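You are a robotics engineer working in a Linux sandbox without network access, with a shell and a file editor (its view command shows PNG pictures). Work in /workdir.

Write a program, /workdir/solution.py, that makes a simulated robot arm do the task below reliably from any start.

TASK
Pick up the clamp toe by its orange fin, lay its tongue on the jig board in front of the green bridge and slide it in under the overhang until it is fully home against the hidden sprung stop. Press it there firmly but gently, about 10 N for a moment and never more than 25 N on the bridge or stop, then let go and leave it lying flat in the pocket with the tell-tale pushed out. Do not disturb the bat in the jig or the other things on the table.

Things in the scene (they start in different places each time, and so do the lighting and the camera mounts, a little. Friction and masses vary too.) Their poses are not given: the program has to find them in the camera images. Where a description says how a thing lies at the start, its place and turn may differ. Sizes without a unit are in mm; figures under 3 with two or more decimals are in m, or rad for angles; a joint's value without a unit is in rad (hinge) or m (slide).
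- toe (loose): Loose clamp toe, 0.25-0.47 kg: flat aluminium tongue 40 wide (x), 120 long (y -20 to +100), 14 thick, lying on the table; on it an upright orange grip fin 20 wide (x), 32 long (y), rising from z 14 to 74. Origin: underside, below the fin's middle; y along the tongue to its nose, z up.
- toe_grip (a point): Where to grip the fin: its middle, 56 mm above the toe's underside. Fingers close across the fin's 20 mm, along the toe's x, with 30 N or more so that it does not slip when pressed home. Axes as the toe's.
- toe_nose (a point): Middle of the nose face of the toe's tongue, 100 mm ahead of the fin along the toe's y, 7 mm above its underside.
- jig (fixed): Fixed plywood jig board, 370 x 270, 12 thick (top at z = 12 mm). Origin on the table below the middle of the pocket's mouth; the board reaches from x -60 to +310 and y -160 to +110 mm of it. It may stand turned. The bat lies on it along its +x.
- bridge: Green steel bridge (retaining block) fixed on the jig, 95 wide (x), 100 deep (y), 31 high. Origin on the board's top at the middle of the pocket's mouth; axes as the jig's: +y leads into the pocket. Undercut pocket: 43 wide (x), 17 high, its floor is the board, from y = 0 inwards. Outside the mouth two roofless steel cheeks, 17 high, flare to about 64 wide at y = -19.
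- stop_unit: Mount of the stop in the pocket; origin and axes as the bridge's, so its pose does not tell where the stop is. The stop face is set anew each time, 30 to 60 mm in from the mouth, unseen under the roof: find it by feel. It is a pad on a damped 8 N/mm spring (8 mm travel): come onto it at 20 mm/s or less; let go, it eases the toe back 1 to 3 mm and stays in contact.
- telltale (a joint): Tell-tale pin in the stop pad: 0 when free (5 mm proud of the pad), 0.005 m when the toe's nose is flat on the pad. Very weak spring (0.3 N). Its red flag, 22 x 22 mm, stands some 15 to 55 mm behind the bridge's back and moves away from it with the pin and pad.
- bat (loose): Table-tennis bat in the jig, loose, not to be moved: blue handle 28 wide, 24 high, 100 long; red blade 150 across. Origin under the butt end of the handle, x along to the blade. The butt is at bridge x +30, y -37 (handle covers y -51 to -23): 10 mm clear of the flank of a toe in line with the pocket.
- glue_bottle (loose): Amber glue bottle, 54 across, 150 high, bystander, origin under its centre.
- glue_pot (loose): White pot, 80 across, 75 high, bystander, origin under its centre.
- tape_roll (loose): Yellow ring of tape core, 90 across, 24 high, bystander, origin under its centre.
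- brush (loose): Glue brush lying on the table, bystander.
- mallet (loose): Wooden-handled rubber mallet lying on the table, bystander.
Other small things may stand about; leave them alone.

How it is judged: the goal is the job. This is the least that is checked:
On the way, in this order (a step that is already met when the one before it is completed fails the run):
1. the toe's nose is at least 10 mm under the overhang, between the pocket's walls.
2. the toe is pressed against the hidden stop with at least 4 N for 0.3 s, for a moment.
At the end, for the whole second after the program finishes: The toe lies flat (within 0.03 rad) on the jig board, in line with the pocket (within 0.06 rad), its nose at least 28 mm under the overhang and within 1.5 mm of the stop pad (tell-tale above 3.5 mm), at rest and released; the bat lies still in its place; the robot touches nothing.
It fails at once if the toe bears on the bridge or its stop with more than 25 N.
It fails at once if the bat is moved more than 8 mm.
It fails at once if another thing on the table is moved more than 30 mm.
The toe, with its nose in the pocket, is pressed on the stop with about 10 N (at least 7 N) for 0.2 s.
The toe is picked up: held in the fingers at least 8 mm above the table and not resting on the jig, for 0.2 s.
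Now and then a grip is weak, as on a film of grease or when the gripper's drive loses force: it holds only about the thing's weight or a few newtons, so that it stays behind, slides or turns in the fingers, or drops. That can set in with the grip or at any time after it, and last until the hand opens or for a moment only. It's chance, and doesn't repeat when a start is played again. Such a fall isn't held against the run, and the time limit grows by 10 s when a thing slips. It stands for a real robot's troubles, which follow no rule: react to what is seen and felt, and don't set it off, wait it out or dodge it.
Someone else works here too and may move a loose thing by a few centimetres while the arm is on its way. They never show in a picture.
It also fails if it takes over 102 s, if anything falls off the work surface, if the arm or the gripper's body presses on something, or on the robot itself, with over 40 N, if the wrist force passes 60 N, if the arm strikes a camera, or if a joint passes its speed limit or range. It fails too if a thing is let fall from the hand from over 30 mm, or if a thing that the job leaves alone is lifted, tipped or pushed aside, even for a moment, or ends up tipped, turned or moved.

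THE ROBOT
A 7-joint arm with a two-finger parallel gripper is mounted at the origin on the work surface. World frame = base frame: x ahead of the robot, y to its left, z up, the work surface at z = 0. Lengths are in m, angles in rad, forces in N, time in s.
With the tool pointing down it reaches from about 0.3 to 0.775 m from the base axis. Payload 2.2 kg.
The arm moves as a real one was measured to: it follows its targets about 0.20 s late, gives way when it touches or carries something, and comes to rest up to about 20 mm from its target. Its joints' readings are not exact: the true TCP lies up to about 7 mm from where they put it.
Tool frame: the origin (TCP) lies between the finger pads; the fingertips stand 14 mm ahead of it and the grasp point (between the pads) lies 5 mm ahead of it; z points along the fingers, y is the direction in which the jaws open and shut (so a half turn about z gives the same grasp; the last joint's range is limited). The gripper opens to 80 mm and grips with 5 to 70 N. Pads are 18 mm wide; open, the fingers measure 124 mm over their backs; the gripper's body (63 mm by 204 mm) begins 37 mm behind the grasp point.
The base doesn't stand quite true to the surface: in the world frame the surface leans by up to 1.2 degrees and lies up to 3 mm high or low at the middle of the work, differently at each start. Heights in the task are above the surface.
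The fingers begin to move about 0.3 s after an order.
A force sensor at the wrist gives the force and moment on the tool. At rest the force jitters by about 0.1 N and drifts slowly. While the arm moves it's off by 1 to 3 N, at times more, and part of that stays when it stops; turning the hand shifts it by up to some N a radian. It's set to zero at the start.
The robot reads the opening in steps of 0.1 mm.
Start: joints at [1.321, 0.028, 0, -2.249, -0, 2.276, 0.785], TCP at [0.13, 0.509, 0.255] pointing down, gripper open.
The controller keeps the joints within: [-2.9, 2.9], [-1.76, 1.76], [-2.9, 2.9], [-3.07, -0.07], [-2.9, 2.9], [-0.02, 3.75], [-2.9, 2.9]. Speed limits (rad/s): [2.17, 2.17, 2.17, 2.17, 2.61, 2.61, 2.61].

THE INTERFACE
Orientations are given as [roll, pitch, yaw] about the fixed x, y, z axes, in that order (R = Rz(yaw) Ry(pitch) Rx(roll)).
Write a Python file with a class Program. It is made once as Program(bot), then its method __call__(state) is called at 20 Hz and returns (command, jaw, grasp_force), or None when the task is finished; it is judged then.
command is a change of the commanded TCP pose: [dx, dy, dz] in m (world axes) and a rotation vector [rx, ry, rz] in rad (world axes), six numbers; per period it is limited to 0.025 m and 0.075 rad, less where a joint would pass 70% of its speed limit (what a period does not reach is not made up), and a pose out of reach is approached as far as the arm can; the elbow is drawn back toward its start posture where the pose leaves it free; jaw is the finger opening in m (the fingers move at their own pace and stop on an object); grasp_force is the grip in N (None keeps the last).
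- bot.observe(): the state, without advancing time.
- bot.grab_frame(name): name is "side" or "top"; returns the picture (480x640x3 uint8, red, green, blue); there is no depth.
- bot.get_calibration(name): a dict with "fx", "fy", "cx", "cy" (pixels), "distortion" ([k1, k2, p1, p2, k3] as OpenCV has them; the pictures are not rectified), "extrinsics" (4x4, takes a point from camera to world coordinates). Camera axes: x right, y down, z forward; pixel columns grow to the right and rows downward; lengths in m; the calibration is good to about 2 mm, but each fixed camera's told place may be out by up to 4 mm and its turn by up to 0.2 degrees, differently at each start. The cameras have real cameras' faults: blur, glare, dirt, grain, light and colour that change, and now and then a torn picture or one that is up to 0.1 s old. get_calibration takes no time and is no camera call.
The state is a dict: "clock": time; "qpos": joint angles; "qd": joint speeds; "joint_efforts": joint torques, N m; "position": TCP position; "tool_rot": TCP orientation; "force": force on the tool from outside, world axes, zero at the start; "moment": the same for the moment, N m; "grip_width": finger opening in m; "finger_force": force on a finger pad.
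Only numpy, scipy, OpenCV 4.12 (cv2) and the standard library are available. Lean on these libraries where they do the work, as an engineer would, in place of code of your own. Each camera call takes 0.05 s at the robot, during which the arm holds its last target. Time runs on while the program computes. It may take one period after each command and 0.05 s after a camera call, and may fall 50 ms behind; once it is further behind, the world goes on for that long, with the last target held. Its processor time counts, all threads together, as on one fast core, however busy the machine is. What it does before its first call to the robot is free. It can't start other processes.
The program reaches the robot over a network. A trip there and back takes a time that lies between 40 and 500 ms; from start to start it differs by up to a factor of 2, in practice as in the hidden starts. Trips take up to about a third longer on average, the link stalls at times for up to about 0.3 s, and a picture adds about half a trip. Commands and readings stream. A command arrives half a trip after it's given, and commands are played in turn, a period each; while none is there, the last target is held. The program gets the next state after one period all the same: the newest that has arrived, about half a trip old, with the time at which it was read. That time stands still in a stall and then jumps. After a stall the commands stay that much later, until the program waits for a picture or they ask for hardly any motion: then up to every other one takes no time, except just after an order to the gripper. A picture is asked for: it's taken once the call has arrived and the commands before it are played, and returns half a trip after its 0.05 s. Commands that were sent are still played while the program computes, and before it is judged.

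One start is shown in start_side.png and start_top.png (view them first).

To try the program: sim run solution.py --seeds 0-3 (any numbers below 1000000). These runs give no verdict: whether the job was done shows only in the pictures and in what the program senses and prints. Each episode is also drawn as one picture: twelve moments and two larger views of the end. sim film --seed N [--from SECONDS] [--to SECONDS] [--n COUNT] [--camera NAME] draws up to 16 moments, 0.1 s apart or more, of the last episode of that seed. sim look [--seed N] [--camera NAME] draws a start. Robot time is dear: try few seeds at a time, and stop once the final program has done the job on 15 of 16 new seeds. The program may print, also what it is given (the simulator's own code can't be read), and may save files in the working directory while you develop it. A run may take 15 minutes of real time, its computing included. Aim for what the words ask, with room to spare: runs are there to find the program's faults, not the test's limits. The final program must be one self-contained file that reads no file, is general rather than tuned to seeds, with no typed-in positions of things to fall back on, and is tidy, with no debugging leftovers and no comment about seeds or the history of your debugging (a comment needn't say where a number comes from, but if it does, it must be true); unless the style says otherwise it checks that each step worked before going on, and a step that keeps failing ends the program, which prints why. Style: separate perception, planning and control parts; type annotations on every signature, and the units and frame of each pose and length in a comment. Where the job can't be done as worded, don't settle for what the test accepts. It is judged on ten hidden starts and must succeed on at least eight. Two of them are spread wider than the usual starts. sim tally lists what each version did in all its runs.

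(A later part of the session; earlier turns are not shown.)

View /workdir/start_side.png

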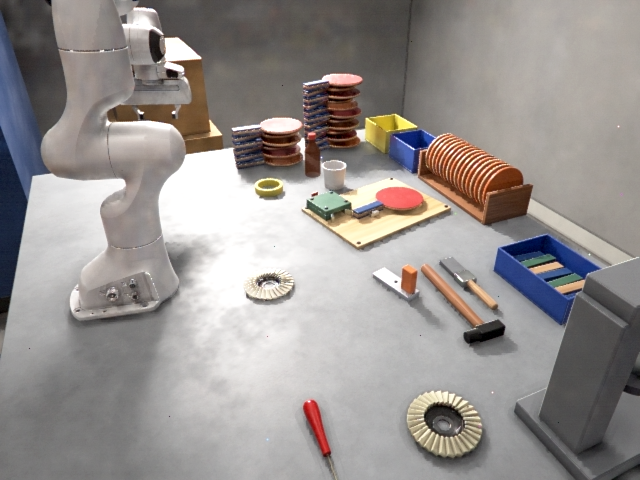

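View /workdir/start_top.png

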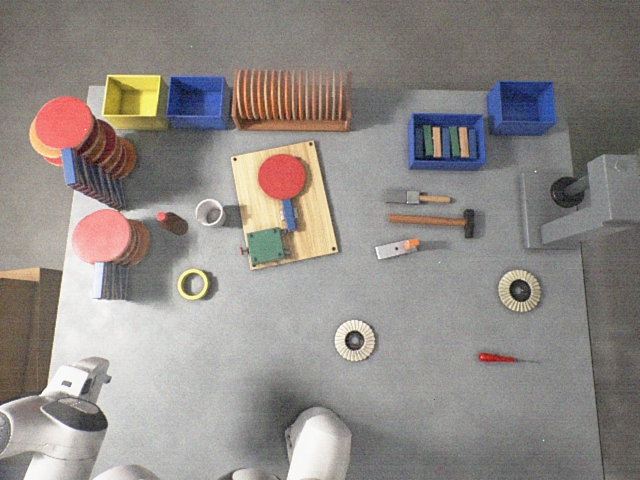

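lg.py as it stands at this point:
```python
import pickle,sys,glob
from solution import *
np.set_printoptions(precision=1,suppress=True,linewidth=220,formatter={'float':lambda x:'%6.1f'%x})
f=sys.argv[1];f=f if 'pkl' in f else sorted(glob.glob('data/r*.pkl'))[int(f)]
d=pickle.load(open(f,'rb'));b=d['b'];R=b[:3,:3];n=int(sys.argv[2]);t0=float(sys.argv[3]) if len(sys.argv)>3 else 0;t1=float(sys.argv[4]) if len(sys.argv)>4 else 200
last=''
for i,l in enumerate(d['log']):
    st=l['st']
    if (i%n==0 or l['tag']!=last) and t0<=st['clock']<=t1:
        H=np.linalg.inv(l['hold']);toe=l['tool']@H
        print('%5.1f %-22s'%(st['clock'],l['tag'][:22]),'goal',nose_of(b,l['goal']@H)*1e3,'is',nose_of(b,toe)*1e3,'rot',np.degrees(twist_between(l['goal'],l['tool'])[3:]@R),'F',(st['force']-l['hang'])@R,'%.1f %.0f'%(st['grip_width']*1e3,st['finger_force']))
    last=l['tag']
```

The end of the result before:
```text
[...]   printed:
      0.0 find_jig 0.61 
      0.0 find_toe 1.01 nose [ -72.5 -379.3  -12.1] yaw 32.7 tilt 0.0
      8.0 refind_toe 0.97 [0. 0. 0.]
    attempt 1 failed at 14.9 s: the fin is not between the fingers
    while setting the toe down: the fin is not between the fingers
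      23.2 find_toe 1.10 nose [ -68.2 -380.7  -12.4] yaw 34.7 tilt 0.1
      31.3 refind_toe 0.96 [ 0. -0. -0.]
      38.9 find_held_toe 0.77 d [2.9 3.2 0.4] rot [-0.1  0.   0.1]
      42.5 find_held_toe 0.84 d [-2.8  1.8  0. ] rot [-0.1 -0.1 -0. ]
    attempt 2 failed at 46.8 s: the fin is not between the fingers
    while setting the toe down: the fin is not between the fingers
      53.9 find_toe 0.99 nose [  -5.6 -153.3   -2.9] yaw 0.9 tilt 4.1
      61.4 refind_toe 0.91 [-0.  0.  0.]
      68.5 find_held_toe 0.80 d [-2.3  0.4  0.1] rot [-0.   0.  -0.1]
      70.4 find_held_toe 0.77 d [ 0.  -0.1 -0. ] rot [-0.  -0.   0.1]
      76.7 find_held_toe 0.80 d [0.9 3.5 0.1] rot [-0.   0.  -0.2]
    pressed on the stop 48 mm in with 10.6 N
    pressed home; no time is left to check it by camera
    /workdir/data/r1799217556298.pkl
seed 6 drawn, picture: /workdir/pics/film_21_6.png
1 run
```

```bash
cd /workdir; python3 lg.py -3 3 13.5 21; python3 lg.py -1 3 11.5 16; python3 lg.py -3 4 46 58; python3 lg.py -2 6 34 47; sim tally
```

```text
 13.6 grip/settle/until      goal [ 124.7 -441.1  -12.1] is [ 124.4 -439.2   -9.9] rot [   0.8   -0.2    0.3] F [  -0.3   -0.7   -0.2] 80.0 0
 13.7 grip/until             goal [ 124.7 -441.1  -12.1] is [ 124.5 -439.4   -9.8] rot [   0.7   -0.2    0.4] F [   0.4    0.3    3.5] 80.0 0
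 13.7 grip/until             goal [ 124.7 -441.1  -12.1] is [ 124.4 -439.5   -9.8] rot [   0.7   -0.2    0.4] F [   0.3    0.1    3.2] 80.0 0
 13.9 grip/until             goal [ 124.7 -441.1  -12.1] is [ 124.3 -439.9  -10.0] rot [   0.5   -0.1    0.4] F [   0.5    0.3    3.5] 80.0 0
 14.1 grip/until             goal [ 124.7 -441.1  -12.1] is [ 124.3 -440.3  -10.3] rot [   0.4   -0.0    0.3] F [   0.3    0.2    3.4] 80.0 0
 14.1 grip/until             goal [ 124.7 -441.1  -12.1] is [ 124.4 -440.5  -10.5] rot [   0.3    0.0    0.2] F [   0.5    0.5    3.6] 80.0 0
 14.4 grip/until             goal [ 124.7 -441.1  -12.1] is [ 124.5 -441.3  -11.0] rot [  -0.0    0.2   -0.0] F [   0.4    0.3    3.4] 80.0 0
 14.5 grip/until             goal [ 124.7 -441.1  -12.1] is [ 124.6 -441.7  -11.3] rot [  -0.2    0.3   -0.2] F [   0.3    0.1    3.4] 80.0 0
 14.6 grip/until             goal [ 124.7 -441.1  -12.1] is [ 124.6 -442.0  -11.5] rot [  -0.3    0.3   -0.2] F [   0.2    0.7    3.6] 73.0 0
 14.8 grip/until             goal [ 124.7 -441.1  -12.1] is [ 124.6 -442.2  -11.7] rot [  -0.4    0.3   -0.2] F [   0.2    0.4    3.3] 56.8 0
 14.9 grip/until             goal [ 124.7 -441.1  -12.1] is [ 124.6 -442.3  -11.7] rot [  -0.4    0.4   -0.3] F [   0.0    0.3    3.4] 46.0 0
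 15.0 grip/until             goal [ 124.7 -441.1  -12.1] is [ 124.6 -442.3  -11.8] rot [  -0.5    0.4   -0.2] F [   0.1    0.4    3.5] 33.5 0
 15.2 grip/wait/until        goal [ 124.7 -441.1  -12.1] is [ 124.6 -442.4  -11.8] rot [  -0.5    0.4   -0.2] F [  -0.0    0.5    3.6] 22.7 0
 15.2 grip/wait/until        goal [ 124.7 -441.1  -12.1] is [ 124.8 -442.5  -11.8] rot [  -0.5    0.3   -0.2] F [   0.8    0.5    2.1] 19.7 60
 15.4 grip/wait/until        goal [ 124.7 -441.1  -12.1] is [ 125.0 -442.6  -11.8] rot [  -0.5    0.3   -0.2] F [   0.4    0.4    3.8] 19.9 24
 15.5 grip/wait/until        goal [ 124.7 -441.1  -12.1] is [ 125.0 -442.6  -11.8] rot [  -0.5    0.3   -0.2] F [  -0.1    0.6    4.3] 19.9 17
 15.7 lift/move              goal [ 124.9 -439.6  -12.2] is [ 125.2 -441.1  -12.1] rot [  -0.5    0.3   -0.2] F [  -0.2    0.2    4.1] 19.9 17
 15.8 lift/move              goal [ 124.9 -439.8   -8.2] is [ 125.2 -441.1  -12.1] rot [  -0.4    0.2   -0.2] F [  -0.4    0.3    4.1] 19.9 17
 16.0 lift/move              goal [ 125.0 -440.1   -0.9] is [ 125.4 -440.9  -11.8] rot [  -0.2    0.2   -0.3] F [  -0.7    0.3    4.7] 19.9 17
 16.1 lift/move              goal [ 125.0 -440.5    7.6] is [ 125.6 -440.7  -11.6] rot [   0.1    0.1   -0.3] F [  -0.8    0.3    4.1] 19.9 17
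 16.3 lift/move              goal [ 125.1 -440.8   15.5] is [ 125.9 -440.5  -11.3] rot [   0.3   -0.0   -0.3] F [  -0.4    0.3    4.2] 19.9 17
 16.4 lift/move              goal [ 125.2 -441.0   20.8] is [ 126.2 -440.4  -10.9] rot [   0.5   -0.1   -0.3] F [  -0.6    0.5    1.6] 19.9 17
 16.6 lift/settle/until      goal [ 125.2 -441.1   22.0] is [ 127.5 -440.9   -7.4] rot [   0.4   -0.3   -0.3] F [  -0.7    0.5    1.6] 19.9 17
 16.7 lift/settle/until      goal [ 125.2 -441.1   22.0] is [ 128.3 -441.3   -2.1] rot [   0.4   -0.3   -0.2] F [  -1.0   -0.6    1.4] 19.9 17
 16.8 lift/settle/until      goal [ 125.2 -441.1   22.0] is [ 128.5 -441.6    1.5] rot [   0.3   -0.3   -0.1] F [  -0.6   -0.3    1.6] 19.9 17
 17.0 lift/settle/until      goal [ 125.2 -441.1   22.0] is [ 129.2 -442.3   15.7] rot [   0.0   -0.3   -0.0] F [   0.5   -0.1    1.6] 19.3 17
 17.1 set_down/wait/until    goal [ 125.2 -441.1   22.0] is [ 129.5 -442.4   18.5] rot [  -0.0   -0.3   -0.0] F [   0.2    1.5    3.5] 13.2 0
 17.2 set_down/wait/until    goal [ 125.2 -441.1   22.0] is [ 130.7 -442.9   25.1] rot [  -0.2   -0.5   -0.0] F [  -0.6    0.5    3.4] 1.0 0
 17.4 set_down/wait/until    goal [ 125.2 -441.1   22.0] is [ 130.7 -442.9   29.1] rot [  -0.2   -0.6   -0.0] F [  -0.2    0.7    3.9] 0.4 0
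 17.5 set_down/wait/until    goal [ 125.2 -441.1   22.0] is [ 129.7 -442.5   28.9] rot [  -0.2   -0.5   -0.0] F [   0.3    0.1    3.0] 0.4 0
 17.7 set_down/wait/until    goal [ 125.2 -441.1   22.0] is [ 129.0 -442.2   28.4] rot [  -0.2   -0.4   -0.0] F [   0.1   -0.0    3.4] 0.4 0
 17.8 set_down/wait/until    goal [ 125.2 -441.1   22.0] is [ 128.8 -442.1   28.2] rot [  -0.2   -0.4   -0.0] F [   0.0    0.1    3.5] 0.4 0
 17.9 set_down/move          goal [ 125.3 -441.1   22.2] is [ 128.6 -442.1   28.0] rot [  -0.2   -0.3   -0.0] F [   0.0    0.0    3.6] 0.4 0
 17.9 set_down/move          goal [ 125.6 -441.2   22.8] is [ 128.6 -442.1   28.0] rot [  -0.2   -0.3   -0.0] F [   0.0    0.0    3.5] 0.4 0
 18.1 set_down/move          goal [ 127.2 -441.7   25.5] is [ 128.3 -442.0   27.8] rot [  -0.1   -0.1   -0.0] F [   0.3    0.1    3.8] 0.4 0
 18.2 set_down/move          goal [ 128.5 -442.0   27.8] is [ 127.8 -441.7   27.4] rot [   0.0    0.1   -0.0] F [   0.4    0.4    3.9] 0.4 0
 18.3 set_down/wait/until    goal [ 128.6 -442.1   28.0] is [ 127.4 -441.6   27.1] rot [   0.0    0.1   -0.0] F [   0.5    0.4    3.7] 0.4 0
 18.4 set_down/wait/until    goal [ 128.6 -442.1   28.0] is [ 127.2 -441.6   27.0] rot [   0.0    0.2   -0.0] F [   0.1    0.5    3.8] 0.4 0
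 18.5 set_down/wait/until    goal [ 128.6 -442.1   28.0] is [ 126.9 -441.4   26.7] rot [   0.0    0.2   -0.0] F [  -0.0    0.4    3.5] 0.4 0
 18.7 set_down/wait/until    goal [ 128.6 -442.1   28.0] is [ 126.9 -441.4   26.7] rot [   0.0    0.2   -0.0] F [   0.1    0.2    3.7] 0.4 0
 18.8 set_down/wait/until    goal [ 128.6 -442.1   28.0] is [ 127.4 -441.6   27.6] rot [  -0.0    0.1   -0.1] F [   0.4    0.6    3.3] 0.4 0
 18.9 set_down/wait/until    goal [ 128.6 -442.1   28.0] is [ 128.3 -442.1   29.0] rot [  -0.1   -0.0   -0.1] F [   0.1    0.7    3.4] 0.4 0
 19.1 let_go/until           goal [ 128.6 -442.1   28.0] is [ 129.3 -442.5   30.3] rot [  -0.1   -0.1   -0.1] F [  -0.0    0.1    3.4] 0.4 0
 19.3 let_go/until           goal [ 128.6 -442.1   28.0] is [ 129.3 -442.5   30.3] rot [  -0.2   -0.1   -0.1] F [  -0.1    0.2    3.4] 0.4 0
 19.5 let_go/until           goal [ 128.6 -442.1   28.0] is [ 129.3 -442.6   30.3] rot [  -0.2   -0.1   -0.1] F [   0.0    0.3    3.3] 0.4 0
 19.6 let_go/until           goal [ 128.6 -442.1   28.0] is [ 129.3 -442.5   30.3] rot [  -0.2   -0.1   -0.1] F [  -0.1    0.3    3.2] 0.4 0
 19.7 let_go/until           goal [ 128.6 -442.1   28.0] is [ 129.3 -442.5   30.3] rot [  -0.2   -0.1   -0.0] F [  -0.2    0.2    3.4] 0.4 0
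 19.9 let_go/until           goal [ 128.6 -442.1   28.0] is [ 129.3 -442.5   30.3] rot [  -0.2   -0.1   -0.1] F [  -0.2    0.3    3.2] 0.4 0
 20.1 let_go/until           goal [ 128.6 -442.1   28.0] is [ 129.2 -442.5   30.3] rot [  -0.2   -0.1   -0.0] F [  -0.0    0.2    3.3] 2.6 0
 20.2 let_go/until           goal [ 128.6 -442.1   28.0] is [ 129.2 -442.5   30.3] rot [  -0.2   -0.1   -0.0] F [  -0.2    0.3    3.2] 13.7 0
 20.3 let_go/until           goal [ 128.6 -442.1   28.0] is [ 129.2 -442.5   30.3] rot [  -0.2   -0.1   -0.0] F [  -0.2    0.2    3.2] 25.3 0
 20.4 let_go/move            goal [ 128.6 -442.1   28.8] is [ 129.3 -442.6   30.3] rot [  -0.2   -0.1   -0.0] F [  -0.2    0.3    3.2] 41.1 0
 20.5 let_go/move            goal [ 128.7 -442.0   31.0] is [ 129.3 -442.6   30.3] rot [  -0.2   -0.1   -0.0] F [  -0.2    0.4    3.1] 42.8 0
 20.7 let_go/move            goal [ 128.8 -441.9   44.3] is [ 129.2 -442.6   30.3] rot [  -0.1   -0.1   -0.0] F [  -0.0    0.3    3.1] 61.9 0
 20.8 let_go/move            goal [ 129.0 -441.7   64.4] is [ 129.2 -442.6   30.2] rot [  -0.1   -0.1   -0.0] F [  -0.2    0.2    3.2] 76.7 0
 20.9 let_go/move            goal [ 129.2 -441.4   86.7] is [ 129.3 -442.6   30.3] rot [  -0.1   -0.1   -0.0] F [  -0.1    0.2    3.2] 79.8 0
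 11.6 grip/until             goal [ -72.5 -379.3  -12.1] is [ -71.5 -377.3  -11.0] rot [   0.5   -0.2   -0.1] F [   0.1   -0.1    3.4] 80.0 0
 11.8 grip/until             goal [ -72.5 -379.3  -12.1] is [ -72.2 -378.2  -11.1] rot [   0.4   -0.1    0.2] F [   0.2    0.2    3.8] 80.0 0
 11.9 grip/until             goal [ -72.5 -379.3  -12.1] is [ -72.9 -379.0  -11.2] rot [   0.2    0.0    0.5] F [   0.1   -0.0    3.5] 80.0 0
 12.1 grip/until             goal [ -72.5 -379.3  -12.1] is [ -73.5 -379.7  -11.3] rot [   0.0    0.1    0.8] F [  -0.5    0.1    3.5] 80.0 0
 12.2 grip/until             goal [ -72.5 -379.3  -12.1] is [ -74.0 -380.3  -11.4] rot [  -0.1    0.2    1.0] F [  -0.3    0.1    3.4] 80.0 0
 12.4 grip/until             goal [ -72.5 -379.3  -12.1] is [ -74.2 -380.6  -11.4] rot [  -0.2    0.2    1.1] F [  -0.1   -0.4    3.7] 74.5 0
 12.5 grip/until             goal [ -72.5 -379.3  -12.1] is [ -74.2 -380.8  -11.5] rot [  -0.3    0.3    1.0] F [  -0.1   -0.2    3.9] 57.7 0
 12.7 grip/until             goal [ -72.5 -379.3  -12.1] is [ -74.1 -380.9  -11.6] rot [  -0.3    0.3    0.9] F [  -0.1   -0.1    3.7] 43.5 0
 12.8 grip/until             goal [ -72.5 -379.3  -12.1] is [ -74.0 -380.8  -11.6] rot [  -0.4    0.4    0.8] F [  -0.1   -0.1    3.5] 29.4 0
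 12.9 grip/wait/until        goal [ -72.5 -379.3  -12.1] is [ -73.9 -380.8  -11.6] rot [  -0.4    0.4    0.7] F [  -1.3   -0.8    4.0] 22.7 1
 13.0 grip/wait/until        goal [ -72.5 -379.3  -12.1] is [ -73.8 -380.8  -11.6] rot [  -0.4    0.4    0.6] F [  -0.2    0.1    3.6] 19.7 60
 13.1 grip/wait/until        goal [ -72.5 -379.3  -12.1] is [ -73.3 -380.5  -11.6] rot [  -0.4    0.4    0.3] F [  -0.2    0.3    3.6] 19.7 60
 13.3 grip/wait/until        goal [ -72.5 -379.3  -12.1] is [ -72.9 -380.3  -11.7] rot [  -0.5    0.4   -0.0] F [  -0.3   -0.2    3.7] 19.7 60
 13.4 lift/move              goal [ -72.9 -378.7  -12.2] is [ -73.1 -379.6  -12.1] rot [  -0.5    0.4   -0.2] F [  -0.3   -0.2    3.8] 19.7 60
 13.4 lift/move              goal [ -72.9 -378.7  -11.3] is [ -73.0 -379.5  -12.1] rot [  -0.5    0.4   -0.2] F [  -0.5   -0.2    3.8] 19.7 60
 13.5 lift/move              goal [ -72.9 -378.9   -6.0] is [ -72.8 -379.4  -12.1] rot [  -0.4    0.4   -0.3] F [  -0.5   -0.2    4.0] 19.7 60
 13.7 lift/move              goal [ -73.0 -379.1    1.9] is [ -72.4 -379.2  -12.1] rot [  -0.3    0.3   -0.3] F [  -0.3   -0.3    4.4] 19.7 60
 13.9 lift/move              goal [ -73.0 -379.3   10.4] is [ -72.2 -379.1  -12.0] rot [  -0.2    0.3   -0.4] F [  -0.7   -0.2    6.0] 19.7 60
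 14.0 lift/move              goal [ -73.1 -379.5   17.6] is [ -72.0 -379.1  -12.0] rot [  -0.0    0.2   -0.4] F [  -0.7   -0.1    5.6] 19.7 60
 14.2 lift/move              goal [ -73.1 -379.6   21.7] is [ -71.5 -379.1  -11.8] rot [   0.1    0.1   -0.5] F [  -0.1   -0.2    1.7] 19.7 60
 14.3 lift/settle/until      goal [ -73.1 -379.6   22.0] is [ -70.9 -378.8  -11.2] rot [   0.1    0.0   -0.5] F [  -0.6    0.3    1.1] 19.9 26
 14.3 lift/settle/until      goal [ -73.1 -379.6   22.0] is [ -70.5 -378.9  -10.5] rot [   0.1   -0.1   -0.5] F [  -0.5    0.9    1.1] 19.9 25
 14.5 lift/settle/until      goal [ -73.1 -379.6   22.0] is [ -69.5 -379.6   -5.1] rot [   0.1   -0.2   -0.5] F [   0.0    0.3    1.2] 19.9 25
 14.6 lift/settle/until      goal [ -73.1 -379.6   22.0] is [ -68.7 -380.2    2.7] rot [   0.1   -0.3   -0.4] F [   0.1    0.3    0.4] 19.9 25
 14.7 lift/settle/until      goal [ -73.1 -379.6   22.0] is [ -68.4 -380.7    7.9] rot [  -0.0   -0.3   -0.3] F [   1.1   -0.3    1.3] 19.7 25
 14.9 set_down/wait/until    goal [ -73.1 -379.6   22.0] is [ -68.1 -381.4   18.1] rot [  -0.2   -0.3   -0.2] F [  -0.4    0.6    3.2] 13.9 0
 14.9 set_down/wait/until    goal [ -73.1 -379.6   22.0] is [ -68.0 -381.8   20.9] rot [  -0.3   -0.3   -0.2] F [  -0.2    0.4    3.4] 5.3 0
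 15.1 set_down/wait/until    goal [ -73.1 -379.6   22.0] is [ -67.6 -382.4   27.1] rot [  -0.4   -0.4   -0.1] F [   0.1   -0.1    4.0] 0.4 0
 15.2 set_down/wait/until    goal [ -73.1 -379.6   22.0] is [ -68.3 -382.2   28.8] rot [  -0.5   -0.4   -0.1] F [   0.2    0.1    3.8] 0.4 0
 15.4 set_down/wait/until    goal [ -73.1 -379.6   22.0] is [ -69.2 -381.7   28.3] rot [  -0.5   -0.3   -0.0] F [   0.2    0.5    3.6] 0.4 0
 15.5 set_down/wait/until    goal [ -73.1 -379.6   22.0] is [ -69.7 -381.6   28.0] rot [  -0.5   -0.3    0.0] F [   0.0    0.1    3.6] 0.4 0
 15.7 set_down/move          goal [ -73.0 -379.7   22.2] is [ -70.0 -381.6   27.8] rot [  -0.5   -0.2    0.1] F [   0.2    0.4    3.5] 0.4 0
 15.8 set_down/move          goal [ -71.8 -380.4   24.4] is [ -70.3 -381.5   27.7] rot [  -0.3   -0.1    0.1] F [   0.2    0.5    3.3] 0.4 0
 16.0 set_down/move          goal [ -70.4 -381.4   27.1] is [ -70.7 -381.5   27.5] rot [  -0.0    0.0   -0.0] F [  -0.0    0.2    3.4] 0.4 0
 46.6 carry/bring_nose/move  goal [  -2.0 -186.5   21.5] is [  -3.3 -188.4   22.4] rot [  -0.2    0.3    0.0] F [   0.0    0.2   -1.1] 19.7 60
 46.8 carry/bring_nose/move  goal [  -2.0 -179.4   21.6] is [  -3.3 -188.4   22.4] rot [  -0.2    0.2    0.0] F [  -0.0    0.2   -1.1] 19.7 60
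 47.0 carry/bring_nose/move  goal [  -2.0 -169.0   21.7] is [  -3.3 -188.4   22.4] rot [  -0.2    0.2    0.0] F [  -0.1    0.1   -1.2] 19.7 60
 47.2 carry/bring_nose/move  goal [  -2.0 -157.4   21.8] is [  -3.4 -188.2   22.4] rot [  -0.2    0.2    0.0] F [  -0.0    0.2   -1.3] 19.7 60
 47.4 carry/bring_nose/move  goal [  -2.0 -147.0   21.9] is [  -3.7 -184.5   22.3] rot [  -0.2    0.2    0.3] F [  -0.5   -0.3   -0.8] 19.7 60
 47.6 carry/bring_nose/move  goal [  -2.0 -139.9   22.0] is [  -3.6 -177.1   22.2] rot [  -0.2    0.2    0.3] F [  -0.5    0.2   -0.8] 19.7 60
 47.9 carry/bring_nose/settl goal [  -2.0 -138.0   22.0] is [  -3.4 -166.6   22.1] rot [  -0.2    0.2    0.2] F [   0.1    0.6   -0.7] 19.7 60
 48.0 carry/bring_nose/settl goal [  -2.0 -138.0   22.0] is [  -3.4 -158.4   22.1] rot [  -0.2    0.2    0.2] F [  -0.1   -0.3   -1.4] 19.7 60
 48.2 carry/bring_nose/settl goal [  -2.0 -138.0   22.0] is [  -3.6 -146.3   22.2] rot [  -0.2    0.1    0.1] F [  -0.6   -0.4   -1.4] 19.7 60
 48.4 carry/bring_nose/settl goal [  -2.0 -138.0   22.0] is [  -3.9 -140.7   22.3] rot [  -0.2    0.1    0.1] F [  -0.0    0.4   -0.7] 19.7 60
 48.6 carry/bring_nose/settl goal [  -2.0 -138.0   22.0] is [  -3.9 -138.9   22.4] rot [  -0.2    0.1    0.1] F [  -0.3   -0.6   -0.9] 19.7 60
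 48.8 carry/bring_nose/move  goal [  -2.0 -137.7   22.0] is [  -3.9 -138.9   22.4] rot [  -0.2    0.1    0.1] F [  -0.1   -0.9   -0.9] 19.7 60
 48.9 carry/bring_nose/move  goal [  -2.0 -137.0   21.9] is [  -3.9 -138.9   22.4] rot [  -0.2    0.1    0.1] F [  -0.2   -0.8   -0.7] 19.7 60
 49.0 carry/bring_nose/move  goal [  -2.0 -129.6   21.3] is [  -3.9 -139.0   22.4] rot [  -0.2    0.1    0.1] F [  -0.2   -0.5   -0.8] 19.7 60
 49.2 carry/bring_nose/move  goal [  -2.0 -116.9   20.2] is [  -3.9 -139.0   22.3] rot [  -0.2    0.1    0.1] F [  -0.3   -0.5   -0.9] 19.7 60
 49.4 carry/bring_nose/move  goal [  -2.0 -100.8   18.9] is [  -4.0 -139.1   22.3] rot [  -0.3    0.1    0.1] F [  -0.0   -0.4   -0.9] 19.7 60
 49.6 carry/bring_nose/move  goal [  -2.0  -83.5   17.5] is [  -4.0 -138.7   22.2] rot [  -0.3    0.1    0.1] F [  -0.2   -2.8    1.0] 19.7 60
 49.8 carry/bring_nose/move  goal [  -2.0  -66.9   16.1] is [  -3.5 -138.1   22.2] rot [  -0.3    0.1   -0.1] F [  -1.9   -6.5    2.5] 19.6 60
 49.9 set_down/wait/until    goal [  -2.0  -66.9   16.1] is [  -3.0 -137.7   22.2] rot [  -0.3    0.0   -0.2] F [  -2.5   -9.4    4.3] 19.6 60
 50.0 set_down/wait/until    goal [  -2.0  -66.9   16.1] is [  -2.3 -137.1   22.2] rot [  -0.5   -0.0   -0.5] F [  -3.2  -14.7    7.2] 19.6 60
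 50.3 set_down/wait/until    goal [  -2.0  -66.9   16.1] is [   0.4 -134.3   22.5] rot [  -0.9   -0.3   -0.8] F [  -4.1  -20.1   11.0] 19.6 60
 50.4 set_down/wait/until    goal [  -2.0  -66.9   16.1] is [   6.1 -122.5   25.8] rot [  -1.0   -1.0   -1.0] F [  -3.2  -20.1   16.3] 19.6 60
 50.6 set_down/wait/until    goal [  -2.0  -66.9   16.1] is [   9.7 -105.5   30.9] rot [  -0.9   -1.6   -0.8] F [  -4.2  -15.5   18.2] 19.6 60
 50.7 set_down/move          goal [  -1.6  -68.1   16.6] is [   9.8 -101.8   31.8] rot [  -0.8   -1.7   -0.7] F [  -3.5  -13.9   17.7] 19.6 60
 50.8 set_down/move          goal [   2.9  -81.5   22.6] is [  10.0  -95.3   33.1] rot [  -0.4   -1.2   -0.3] F [  -4.6  -12.9   19.6] 19.4 60
 51.0 set_down/move          goal [   9.4 -100.6   31.3] is [  10.1  -91.9   33.7] rot [   0.1   -0.4    0.2] F [  -2.5  -10.6   16.2] 19.4 60
 51.1 set_down/wait/until    goal [   9.8 -101.8   31.8] is [  10.1  -91.3   33.8] rot [   0.1   -0.3    0.3] F [  -3.9  -11.3   19.4] 19.4 60
 51.2 set_down/wait/until    goal [   9.8 -101.8   31.8] is [  10.1  -91.1   33.8] rot [   0.1   -0.3    0.3] F [  -3.9  -11.7   19.6] 19.4 60
 51.4 set_down/wait/until    goal [   9.8 -101.8   31.8] is [   9.9  -91.5   33.8] rot [   0.1   -0.3    0.3] F [  -1.6   -9.3   11.8] 19.4 60
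 51.6 set_down/wait/until    goal [   9.8 -101.8   31.8] is [  10.0  -95.5   33.3] rot [  -0.0   -0.2    0.0] F [  -0.4   -2.4    3.6] 19.4 60
 51.8 set_down/wait/until    goal [   9.8 -101.8   31.8] is [   9.9  -97.6   32.9] rot [  -0.1   -0.1   -0.0] F [  -0.4    0.7    1.7] 19.4 60
 51.9 set_down/touch_down    goal [   9.8 -101.8   31.3] is [   9.8  -97.5   32.8] rot [  -0.1   -0.1   -0.0] F [  -0.3   -0.1    4.1] 19.4 60
 52.0 set_down/touch_down    goal [   9.8 -101.8   31.1] is [   9.7  -97.0   32.8] rot [  -0.1   -0.1    0.0] F [   0.2   -1.0    6.6] 19.4 60
 52.2 set_down/touch_down    goal [   9.8 -101.8   31.6] is [   9.8  -96.8   32.9] rot [  -0.0   -0.1   -0.1] F [   0.2   -0.9    6.4] 19.4 60
 52.3 set_down/touch_down/wa goal [   9.8 -101.8   33.0] is [   9.8  -96.8   32.9] rot [  -0.0   -0.1   -0.1] F [   0.3   -0.9    6.5] 19.4 60
 52.4 set_down/touch_down/wa goal [   9.8 -101.8   33.0] is [   9.9  -96.7   33.0] rot [  -0.0   -0.1   -0.1] F [   0.1   -1.0    6.5] 19.4 60
 52.6 set_down/wait/until    goal [   9.8 -101.8   33.0] is [   9.9  -96.7   33.0] rot [   0.0   -0.1   -0.1] F [  -0.1   -1.2    6.4] 19.4 60
 52.6 set_down/wait/until    goal [   9.8 -101.8   33.0] is [   9.9  -96.7   33.0] rot [   0.0   -0.1   -0.1] F [   0.1   -1.3    6.7] 19.4 60
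 52.9 set_down/wait/until    goal [   9.8 -101.8   33.0] is [  10.0  -96.6   33.0] rot [   0.0   -0.1   -0.2] F [  -0.1   -1.5    6.7] 19.4 60
 53.0 set_down/move          goal [   9.8 -101.8   32.9] is [   9.9  -96.6   33.1] rot [   0.1   -0.1   -0.2] F [   0.5   -1.7    7.1] 19.4 60
 53.0 set_down/move          goal [   9.8 -101.8   32.8] is [   9.8  -96.6   33.1] rot [   0.0   -0.1   -0.2] F [   0.6   -1.8    6.7] 19.4 60
 53.2 set_down/move          goal [   9.8 -101.6   31.9] is [   8.9  -97.5   32.7] rot [  -0.5    0.0   -0.1] F [  -0.1   -1.8    6.2] 20.0 5
 53.5 set_down/move          goal [   9.8 -101.2   30.1] is [   8.3  -99.0   32.2] rot [  -1.6    0.1   -0.1] F [   0.1   -1.4    4.6] 20.0 5
 53.6 set_down/move          goal [   9.8 -100.7   27.9] is [   8.1  -99.5   32.1] rot [  -2.9   -0.1   -0.1] F [  -0.1   -1.0    3.9] 20.0 5
 53.8 set_down/move          goal [   9.7 -100.1   25.2] is [   8.0  -99.5   32.3] rot [  -4.3   -0.2   -0.2] F [   0.7   -1.8    7.0] 20.0 5
 54.0 set_down/move          goal [   9.7  -99.6   22.4] is [   8.6 -100.2   33.0] rot [  -5.3   -0.4   -0.2] F [  -0.6   -3.1   10.7] 20.0 5
 54.2 set_down/move          goal [   9.7  -99.2   19.7] is [   9.5 -102.7   32.8] rot [  -6.1   -0.5   -0.3] F [  -1.3   -4.1   10.3] 20.0 5
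 54.5 set_down/move          goal [   9.7  -99.0   17.1] is [   9.8 -104.8   31.3] rot [  -6.2   -0.6   -0.4] F [  -0.6   -4.9   10.6] 20.0 5
 54.6 set_down/move          goal [   9.7  -98.8   14.9] is [   9.7 -106.0   29.5] rot [  -6.5   -0.7   -0.5] F [  -0.6   -5.9   10.8] 19.9 5
 54.8 set_down/move          goal [   9.8  -98.7   13.2] is [   9.2 -108.8   25.8] rot [  -5.9   -0.8   -0.5] F [   0.3   -6.9   10.7] 19.0 5
 55.0 set_down/move          goal [   9.8  -98.6   12.1] is [   5.9 -105.9   20.5] rot [  -5.1   -0.3   -0.3] F [  -0.3   -0.1    2.8] 3.0 0
 55.2 set_down/wait/until    goal [   9.8  -98.6   11.9] is [   2.4  -93.6   10.9] rot [  -3.3    0.6    0.2] F [  -0.6   -0.0    2.9] 0.5 0
 55.5 set_down/wait/until    goal [   9.8  -98.6   11.9] is [   4.1  -94.1    8.0] rot [  -1.9    0.8    0.2] F [   0.1    0.3    2.9] 0.5 0
 55.6 set_down/wait/until    goal [   9.8  -98.6   11.9] is [   4.8  -95.0    6.7] rot [  -1.1    0.9    0.2] F [   0.0    0.1    2.8] 0.5 0
 55.9 set_down/wait/until    goal [   9.8  -98.6   11.9] is [   5.1  -94.3    5.3] rot [  -0.3    0.9    0.2] F [  -0.1    0.5    4.3] 0.5 0
 56.0 let_go/until           goal [   9.8  -98.6   11.9] is [   5.6  -93.9    5.0] rot [  -0.0    0.9    0.3] F [  -0.6   -0.2    3.3] 0.5 0
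 56.2 let_go/until           goal [   9.8  -98.6   11.9] is [   6.0  -93.9    5.3] rot [   0.1    0.8    0.2] F [  -0.2    0.4    3.4] 0.5 0
 56.4 let_go/until           goal [   9.8  -98.6   11.9] is [   6.3  -94.0    5.6] rot [   0.2    0.7    0.2] F [  -0.3    0.4    3.1] 0.5 0
 56.6 let_go/until           goal [   9.8  -98.6   11.9] is [   6.7  -94.4    5.7] rot [   0.2    0.6    0.2] F [  -0.3    0.5    3.4] 0.4 0
 56.8 let_go/until           goal [   9.8  -98.6   11.9] is [   7.1  -94.7    5.7] rot [   0.2    0.6    0.2] F [  -0.2    0.1    3.2] 0.4 0
 57.0 let_go/until           goal [   9.8  -98.6   11.9] is [   7.4  -95.2    5.7] rot [   0.3    0.5    0.2] F [  -0.0    0.4    3.4] 10.5 0
 57.2 let_go/until           goal [   9.8  -98.6   11.9] is [   7.7  -95.7    5.8] rot [   0.3    0.4    0.2] F [  -0.1   -0.1    3.3] 32.0 0
 57.3 let_go/move            goal [   9.8  -98.6   12.4] is [   7.8  -95.8    5.8] rot [   0.3    0.4    0.2] F [  -0.1   -0.1    3.4] 37.0 0
 57.4 let_go/move            goal [   9.7  -98.3   20.1] is [   8.0  -96.0    5.8] rot [   0.3    0.3    0.1] F [  -0.2    0.1    3.3] 49.5 0
 57.6 let_go/move            goal [   9.4  -97.5   40.9] is [   8.1  -96.3    5.8] rot [   0.2    0.2    0.1] F [  -0.2    0.3    3.4] 66.1 0
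 57.9 let_go/move            goal [   9.1  -96.4   68.7] is [   8.4  -96.7    5.8] rot [   0.2    0.1    0.0] F [  -0.3    0.3    3.6] 79.8 0
 34.1 slide_home             goal [  -0.0    6.1   -1.2] is [  -2.5   -3.9    0.4] rot [  -0.1    0.2    0.2] F [   0.4   -1.3    2.5] 20.1 5
 34.4 slide_home             goal [  -0.0   10.0   -1.6] is [  -2.7   -0.0    0.4] rot [  -0.1    0.2    0.2] F [  -0.3   -0.8    2.3] 20.1 5
 34.7 slide_home             goal [  -0.0   13.9   -1.6] is [  -2.0    2.0    0.1] rot [  -0.1    0.2    0.1] F [  -0.2   -2.2    5.2] 20.1 5
 35.0 slide_home             goal [  -0.0   17.8   -1.3] is [  -1.3    5.7    0.1] rot [  -0.1    0.2    0.1] F [  -0.1   -1.8    5.4] 20.1 5
 35.3 slide_home             goal [  -0.0   21.7   -1.2] is [  -0.9    9.5    0.1] rot [  -0.1    0.1    0.0] F [  -0.5   -1.9    6.0] 20.1 5
 35.6 slide_home             goal [  -0.0   25.6   -1.1] is [  -0.8   13.8    0.1] rot [  -0.1    0.1    0.0] F [   0.1   -2.0    4.6] 20.1 5
 35.9 slide_home             goal [  -0.0   29.5   -1.1] is [  -1.1   18.2    0.1] rot [  -0.1    0.1    0.1] F [  -0.0   -1.0    5.2] 20.1 5
 36.2 slide_home             goal [  -0.0   33.4   -1.1] is [  -0.9   21.6    0.2] rot [  -0.1    0.0    0.1] F [  -0.3   -1.8    5.3] 20.1 5
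 36.5 slide_home             goal [  -0.0   37.3   -1.0] is [  -0.7   25.1    0.2] rot [  -0.1   -0.0    0.1] F [  -0.4   -2.3    5.8] 20.1 5
 36.8 slide_home             goal [  -0.0   41.2   -0.9] is [  -0.5   29.3    0.2] rot [  -0.1   -0.1    0.1] F [  -0.2   -1.9    5.5] 20.1 5
 37.1 slide_home             goal [  -0.0   45.1   -0.8] is [  -0.4   33.3    0.2] rot [  -0.1   -0.1    0.1] F [   0.4   -1.9    5.5] 20.1 5
 37.4 slide_home             goal [  -0.0   49.0   -0.8] is [  -0.3   36.5    0.2] rot [  -0.1   -0.1    0.0] F [   0.6   -2.2    5.7] 20.1 5
 37.7 slide_home             goal [  -0.0   52.9   -0.6] is [  -0.1   37.1    0.1] rot [  -0.2   -0.1   -0.1] F [   0.2   -4.8    5.6] 20.1 5
 38.0 slide_home             goal [  -0.0   56.3   -0.6] is [   0.3   37.4    0.1] rot [  -0.2   -0.0   -0.3] F [   0.1   -6.1    5.8] 20.0 5
 38.3 slide_home             goal [  -0.0   58.1   -0.4] is [   0.6   37.7    0.1] rot [  -0.3    0.0   -0.4] F [  -0.2   -8.1    6.2] 20.0 5
 38.6 slide_home             goal [  -0.0   58.5    0.1] is [   0.9   38.0    0.1] rot [  -0.4    0.1   -0.6] F [  -0.1  -10.0    6.7] 20.0 5
 38.9 slide_home             goal [  -0.0   59.0    0.8] is [   1.0   38.3    0.1] rot [  -0.4    0.2   -0.6] F [  -0.5  -11.0    7.2] 20.0 5
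 39.2 slide_home             goal [  -0.0   60.3    1.4] is [   1.0   38.4    0.1] rot [  -0.5    0.2   -0.7] F [  -0.2  -11.0    7.1] 20.0 5
 39.5 slide_home             goal [  -0.0   61.5    1.9] is [   1.0   38.4    0.1] rot [  -0.5    0.2   -0.7] F [  -0.2  -10.9    7.1] 20.0 5
 39.8 slide_home             goal [  -0.0   63.0    2.1] is [   1.0   38.9    0.8] rot [  -0.5    0.2   -0.6] F [  -0.2  -10.1    6.0] 20.0 5
 40.1 slide_home             goal [  -0.0   64.0    2.2] is [   1.0   39.6    1.6] rot [  -0.5    0.2   -0.5] F [  -0.2  -10.9    6.2] 20.0 5
 40.4 slide_home             goal [  -0.0   64.9    2.5] is [   1.0   40.2    2.3] rot [  -0.5    0.2   -0.4] F [  -0.3  -11.1    6.5] 20.0 5
 40.7 slide_home             goal [  -0.0   65.8    2.9] is [   0.8   41.9    2.7] rot [  -0.5    0.1   -0.2] F [  -0.4  -10.3    6.6] 20.0 5
 41.0 slide_home             goal [  -0.0   67.9    3.4] is [   0.8   42.6    2.9] rot [  -0.4    0.1   -0.2] F [  -0.4  -10.3    6.7] 20.0 5
 41.3 slide_home             goal [  -0.0   68.9    3.8] is [   0.9   42.8    3.1] rot [  -0.4    0.1   -0.2] F [  -0.3  -10.4    6.3] 20.0 5
 41.6 slide_home             goal [  -0.0   69.5    4.0] is [   0.9   44.7    3.9] rot [  -0.4    0.1   -0.2] F [  -0.3  -10.1    6.7] 20.0 5
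 41.9 slide_home             goal [  -0.0   71.0    4.4] is [   0.8   48.0    4.4] rot [  -0.3    0.1   -0.2] F [  -0.0  -10.1    6.9] 20.0 5
 42.2 slide_home             goal [  -0.0   72.7    4.9] is [   0.9   48.4    4.7] rot [  -0.3    0.1   -0.2] F [  -0.2  -10.4    6.4] 20.0 5
 42.5 slide_home             goal [  -0.0   73.5    5.2] is [   1.0   48.8    5.0] rot [  -0.3    0.1   -0.2] F [  -0.1  -11.0    6.6] 20.0 5
 42.8 slide_home             goal [  -0.0   74.6    5.5] is [   0.6   50.8    5.4] rot [  -0.2    0.1   -0.2] F [   0.4  -10.3    5.8] 20.0 5
 43.1 slide_home             goal [  -0.0   76.1    5.5] is [   0.5   51.6    5.4] rot [  -0.2    0.1   -0.2] F [   0.0  -10.6    5.4] 20.0 5
 43.4 slide_home             goal [  -0.0   76.9    5.5] is [   0.6   51.6    5.5] rot [  -0.2    0.2   -0.2] F [  -0.2  -11.0    5.6] 20.0 5
 43.7 slide_home             goal [  -0.0   77.9    5.5] is [   0.3   53.4    5.6] rot [  -0.2    0.2   -0.2] F [  -0.2  -10.6    4.8] 20.0 5
 44.0 slide_home             goal [  -0.0   79.8    5.5] is [  -0.0   55.3    5.7] rot [  -0.2    0.2   -0.1] F [   0.1  -10.3    5.0] 20.0 5
 44.3 slide_home             goal [  -0.0   81.1    5.5] is [  -0.0   55.3    5.7] rot [  -0.2    0.2   -0.1] F [   0.2  -10.1    4.7] 20.0 5
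 44.6 slide_home             goal [  -0.0   82.7    5.5] is [  -0.5   58.0    5.8] rot [  -0.2    0.2   -0.1] F [   1.2   -8.7    2.7] 20.0 5
 44.9 slide_home             goal [  -0.0   85.3    5.0] is [  -1.0   61.0    5.8] rot [  -0.2    0.1    0.0] F [   0.5   -9.0    3.5] 19.7 5
 45.2 slide_home             goal [  -0.0   86.9    4.9] is [  -0.9   61.2    5.8] rot [  -0.2    0.2   -0.0] F [   0.2   -9.9    4.0] 19.6 5
 45.4 let_go/until           goal [  -0.0   87.1    4.9] is [  -1.4   63.0    5.2] rot [  -0.2    0.3    0.0] F [  -0.5   -2.0    3.5] 12.9 0
 45.5 let_go/until           goal [  -0.0   87.1    4.9] is [  -2.1   69.7    5.1] rot [  -0.1    0.3    0.3] F [  -0.4    0.1    5.3] 2.9 0
 45.8 let_go/until           goal [  -0.0   87.1    4.9] is [  -3.7   85.7    4.4] rot [   0.1    0.2    0.9] F [   0.0   -0.0    4.1] 0.5 0
 46.1 let_go/until           goal [  -0.0   87.1    4.9] is [  -3.2   85.9    4.1] rot [   0.1    0.2    0.8] F [   0.1   -0.4    3.8] 0.4 0
 46.4 let_go/until           goal [  -0.0   87.1    4.9] is [  -3.2   85.9    4.1] rot [   0.1    0.2    0.8] F [   0.1   -0.3    3.8] 12.1 0
 46.7 let_go/move            goal [  -0.0   87.1    5.5] is [  -3.0   85.9    4.1] rot [   0.1    0.2    0.7] F [   0.1   -0.5    3.7] 37.8 0
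 46.7 let_go/move            goal [  -0.0   87.1    7.3] is [  -3.0   85.9    4.1] rot [   0.1    0.2    0.7] F [   0.1   -0.6    3.8] 40.3 0
version 1, grab.py: 2 runs, on seeds 0-1; peak wrist force 0 N, highest fall 0 mm, largest shift of a thing to be left alone 0 mm
version 2, grab.py: 10 runs, on seeds 2-11; peak wrist force 0 N, highest fall 0 mm, largest shift of a thing to be left alone 0 mm
version 3, exp.py: 1 runs, on seeds 0; peak wrist force 12 N, highest fall 0 mm, largest shift of a thing to be left alone 0 mm
version 4, dev.py: 1 runs, on seeds 1; peak wrist force 12 N, highest fall 0 mm, largest shift of a thing to be left alone 0 mm
version 5, dev.py: 4 runs, on seeds 4-5,9,11; peak wrist force 12 N, highest fall 0 mm, largest shift of a thing to be left alone 0 mm
version 6, fault.py: 1 runs, on seeds 2; peak wrist force 27 N, highest fall 19 mm, largest shift of a thing to be left alone 0 mm
version 7, fault.py: 1 runs, on seeds 3; peak wrist force 12 N, highest fall 3 mm, largest shift of a thing to be left alone 0 mm
version 8, fault.py: 1 runs, on seeds 6; peak wrist force 12 N, highest fall 18 mm, largest shift of a thing to be left alone 0 mm
The program as it stands hasn't run.
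```

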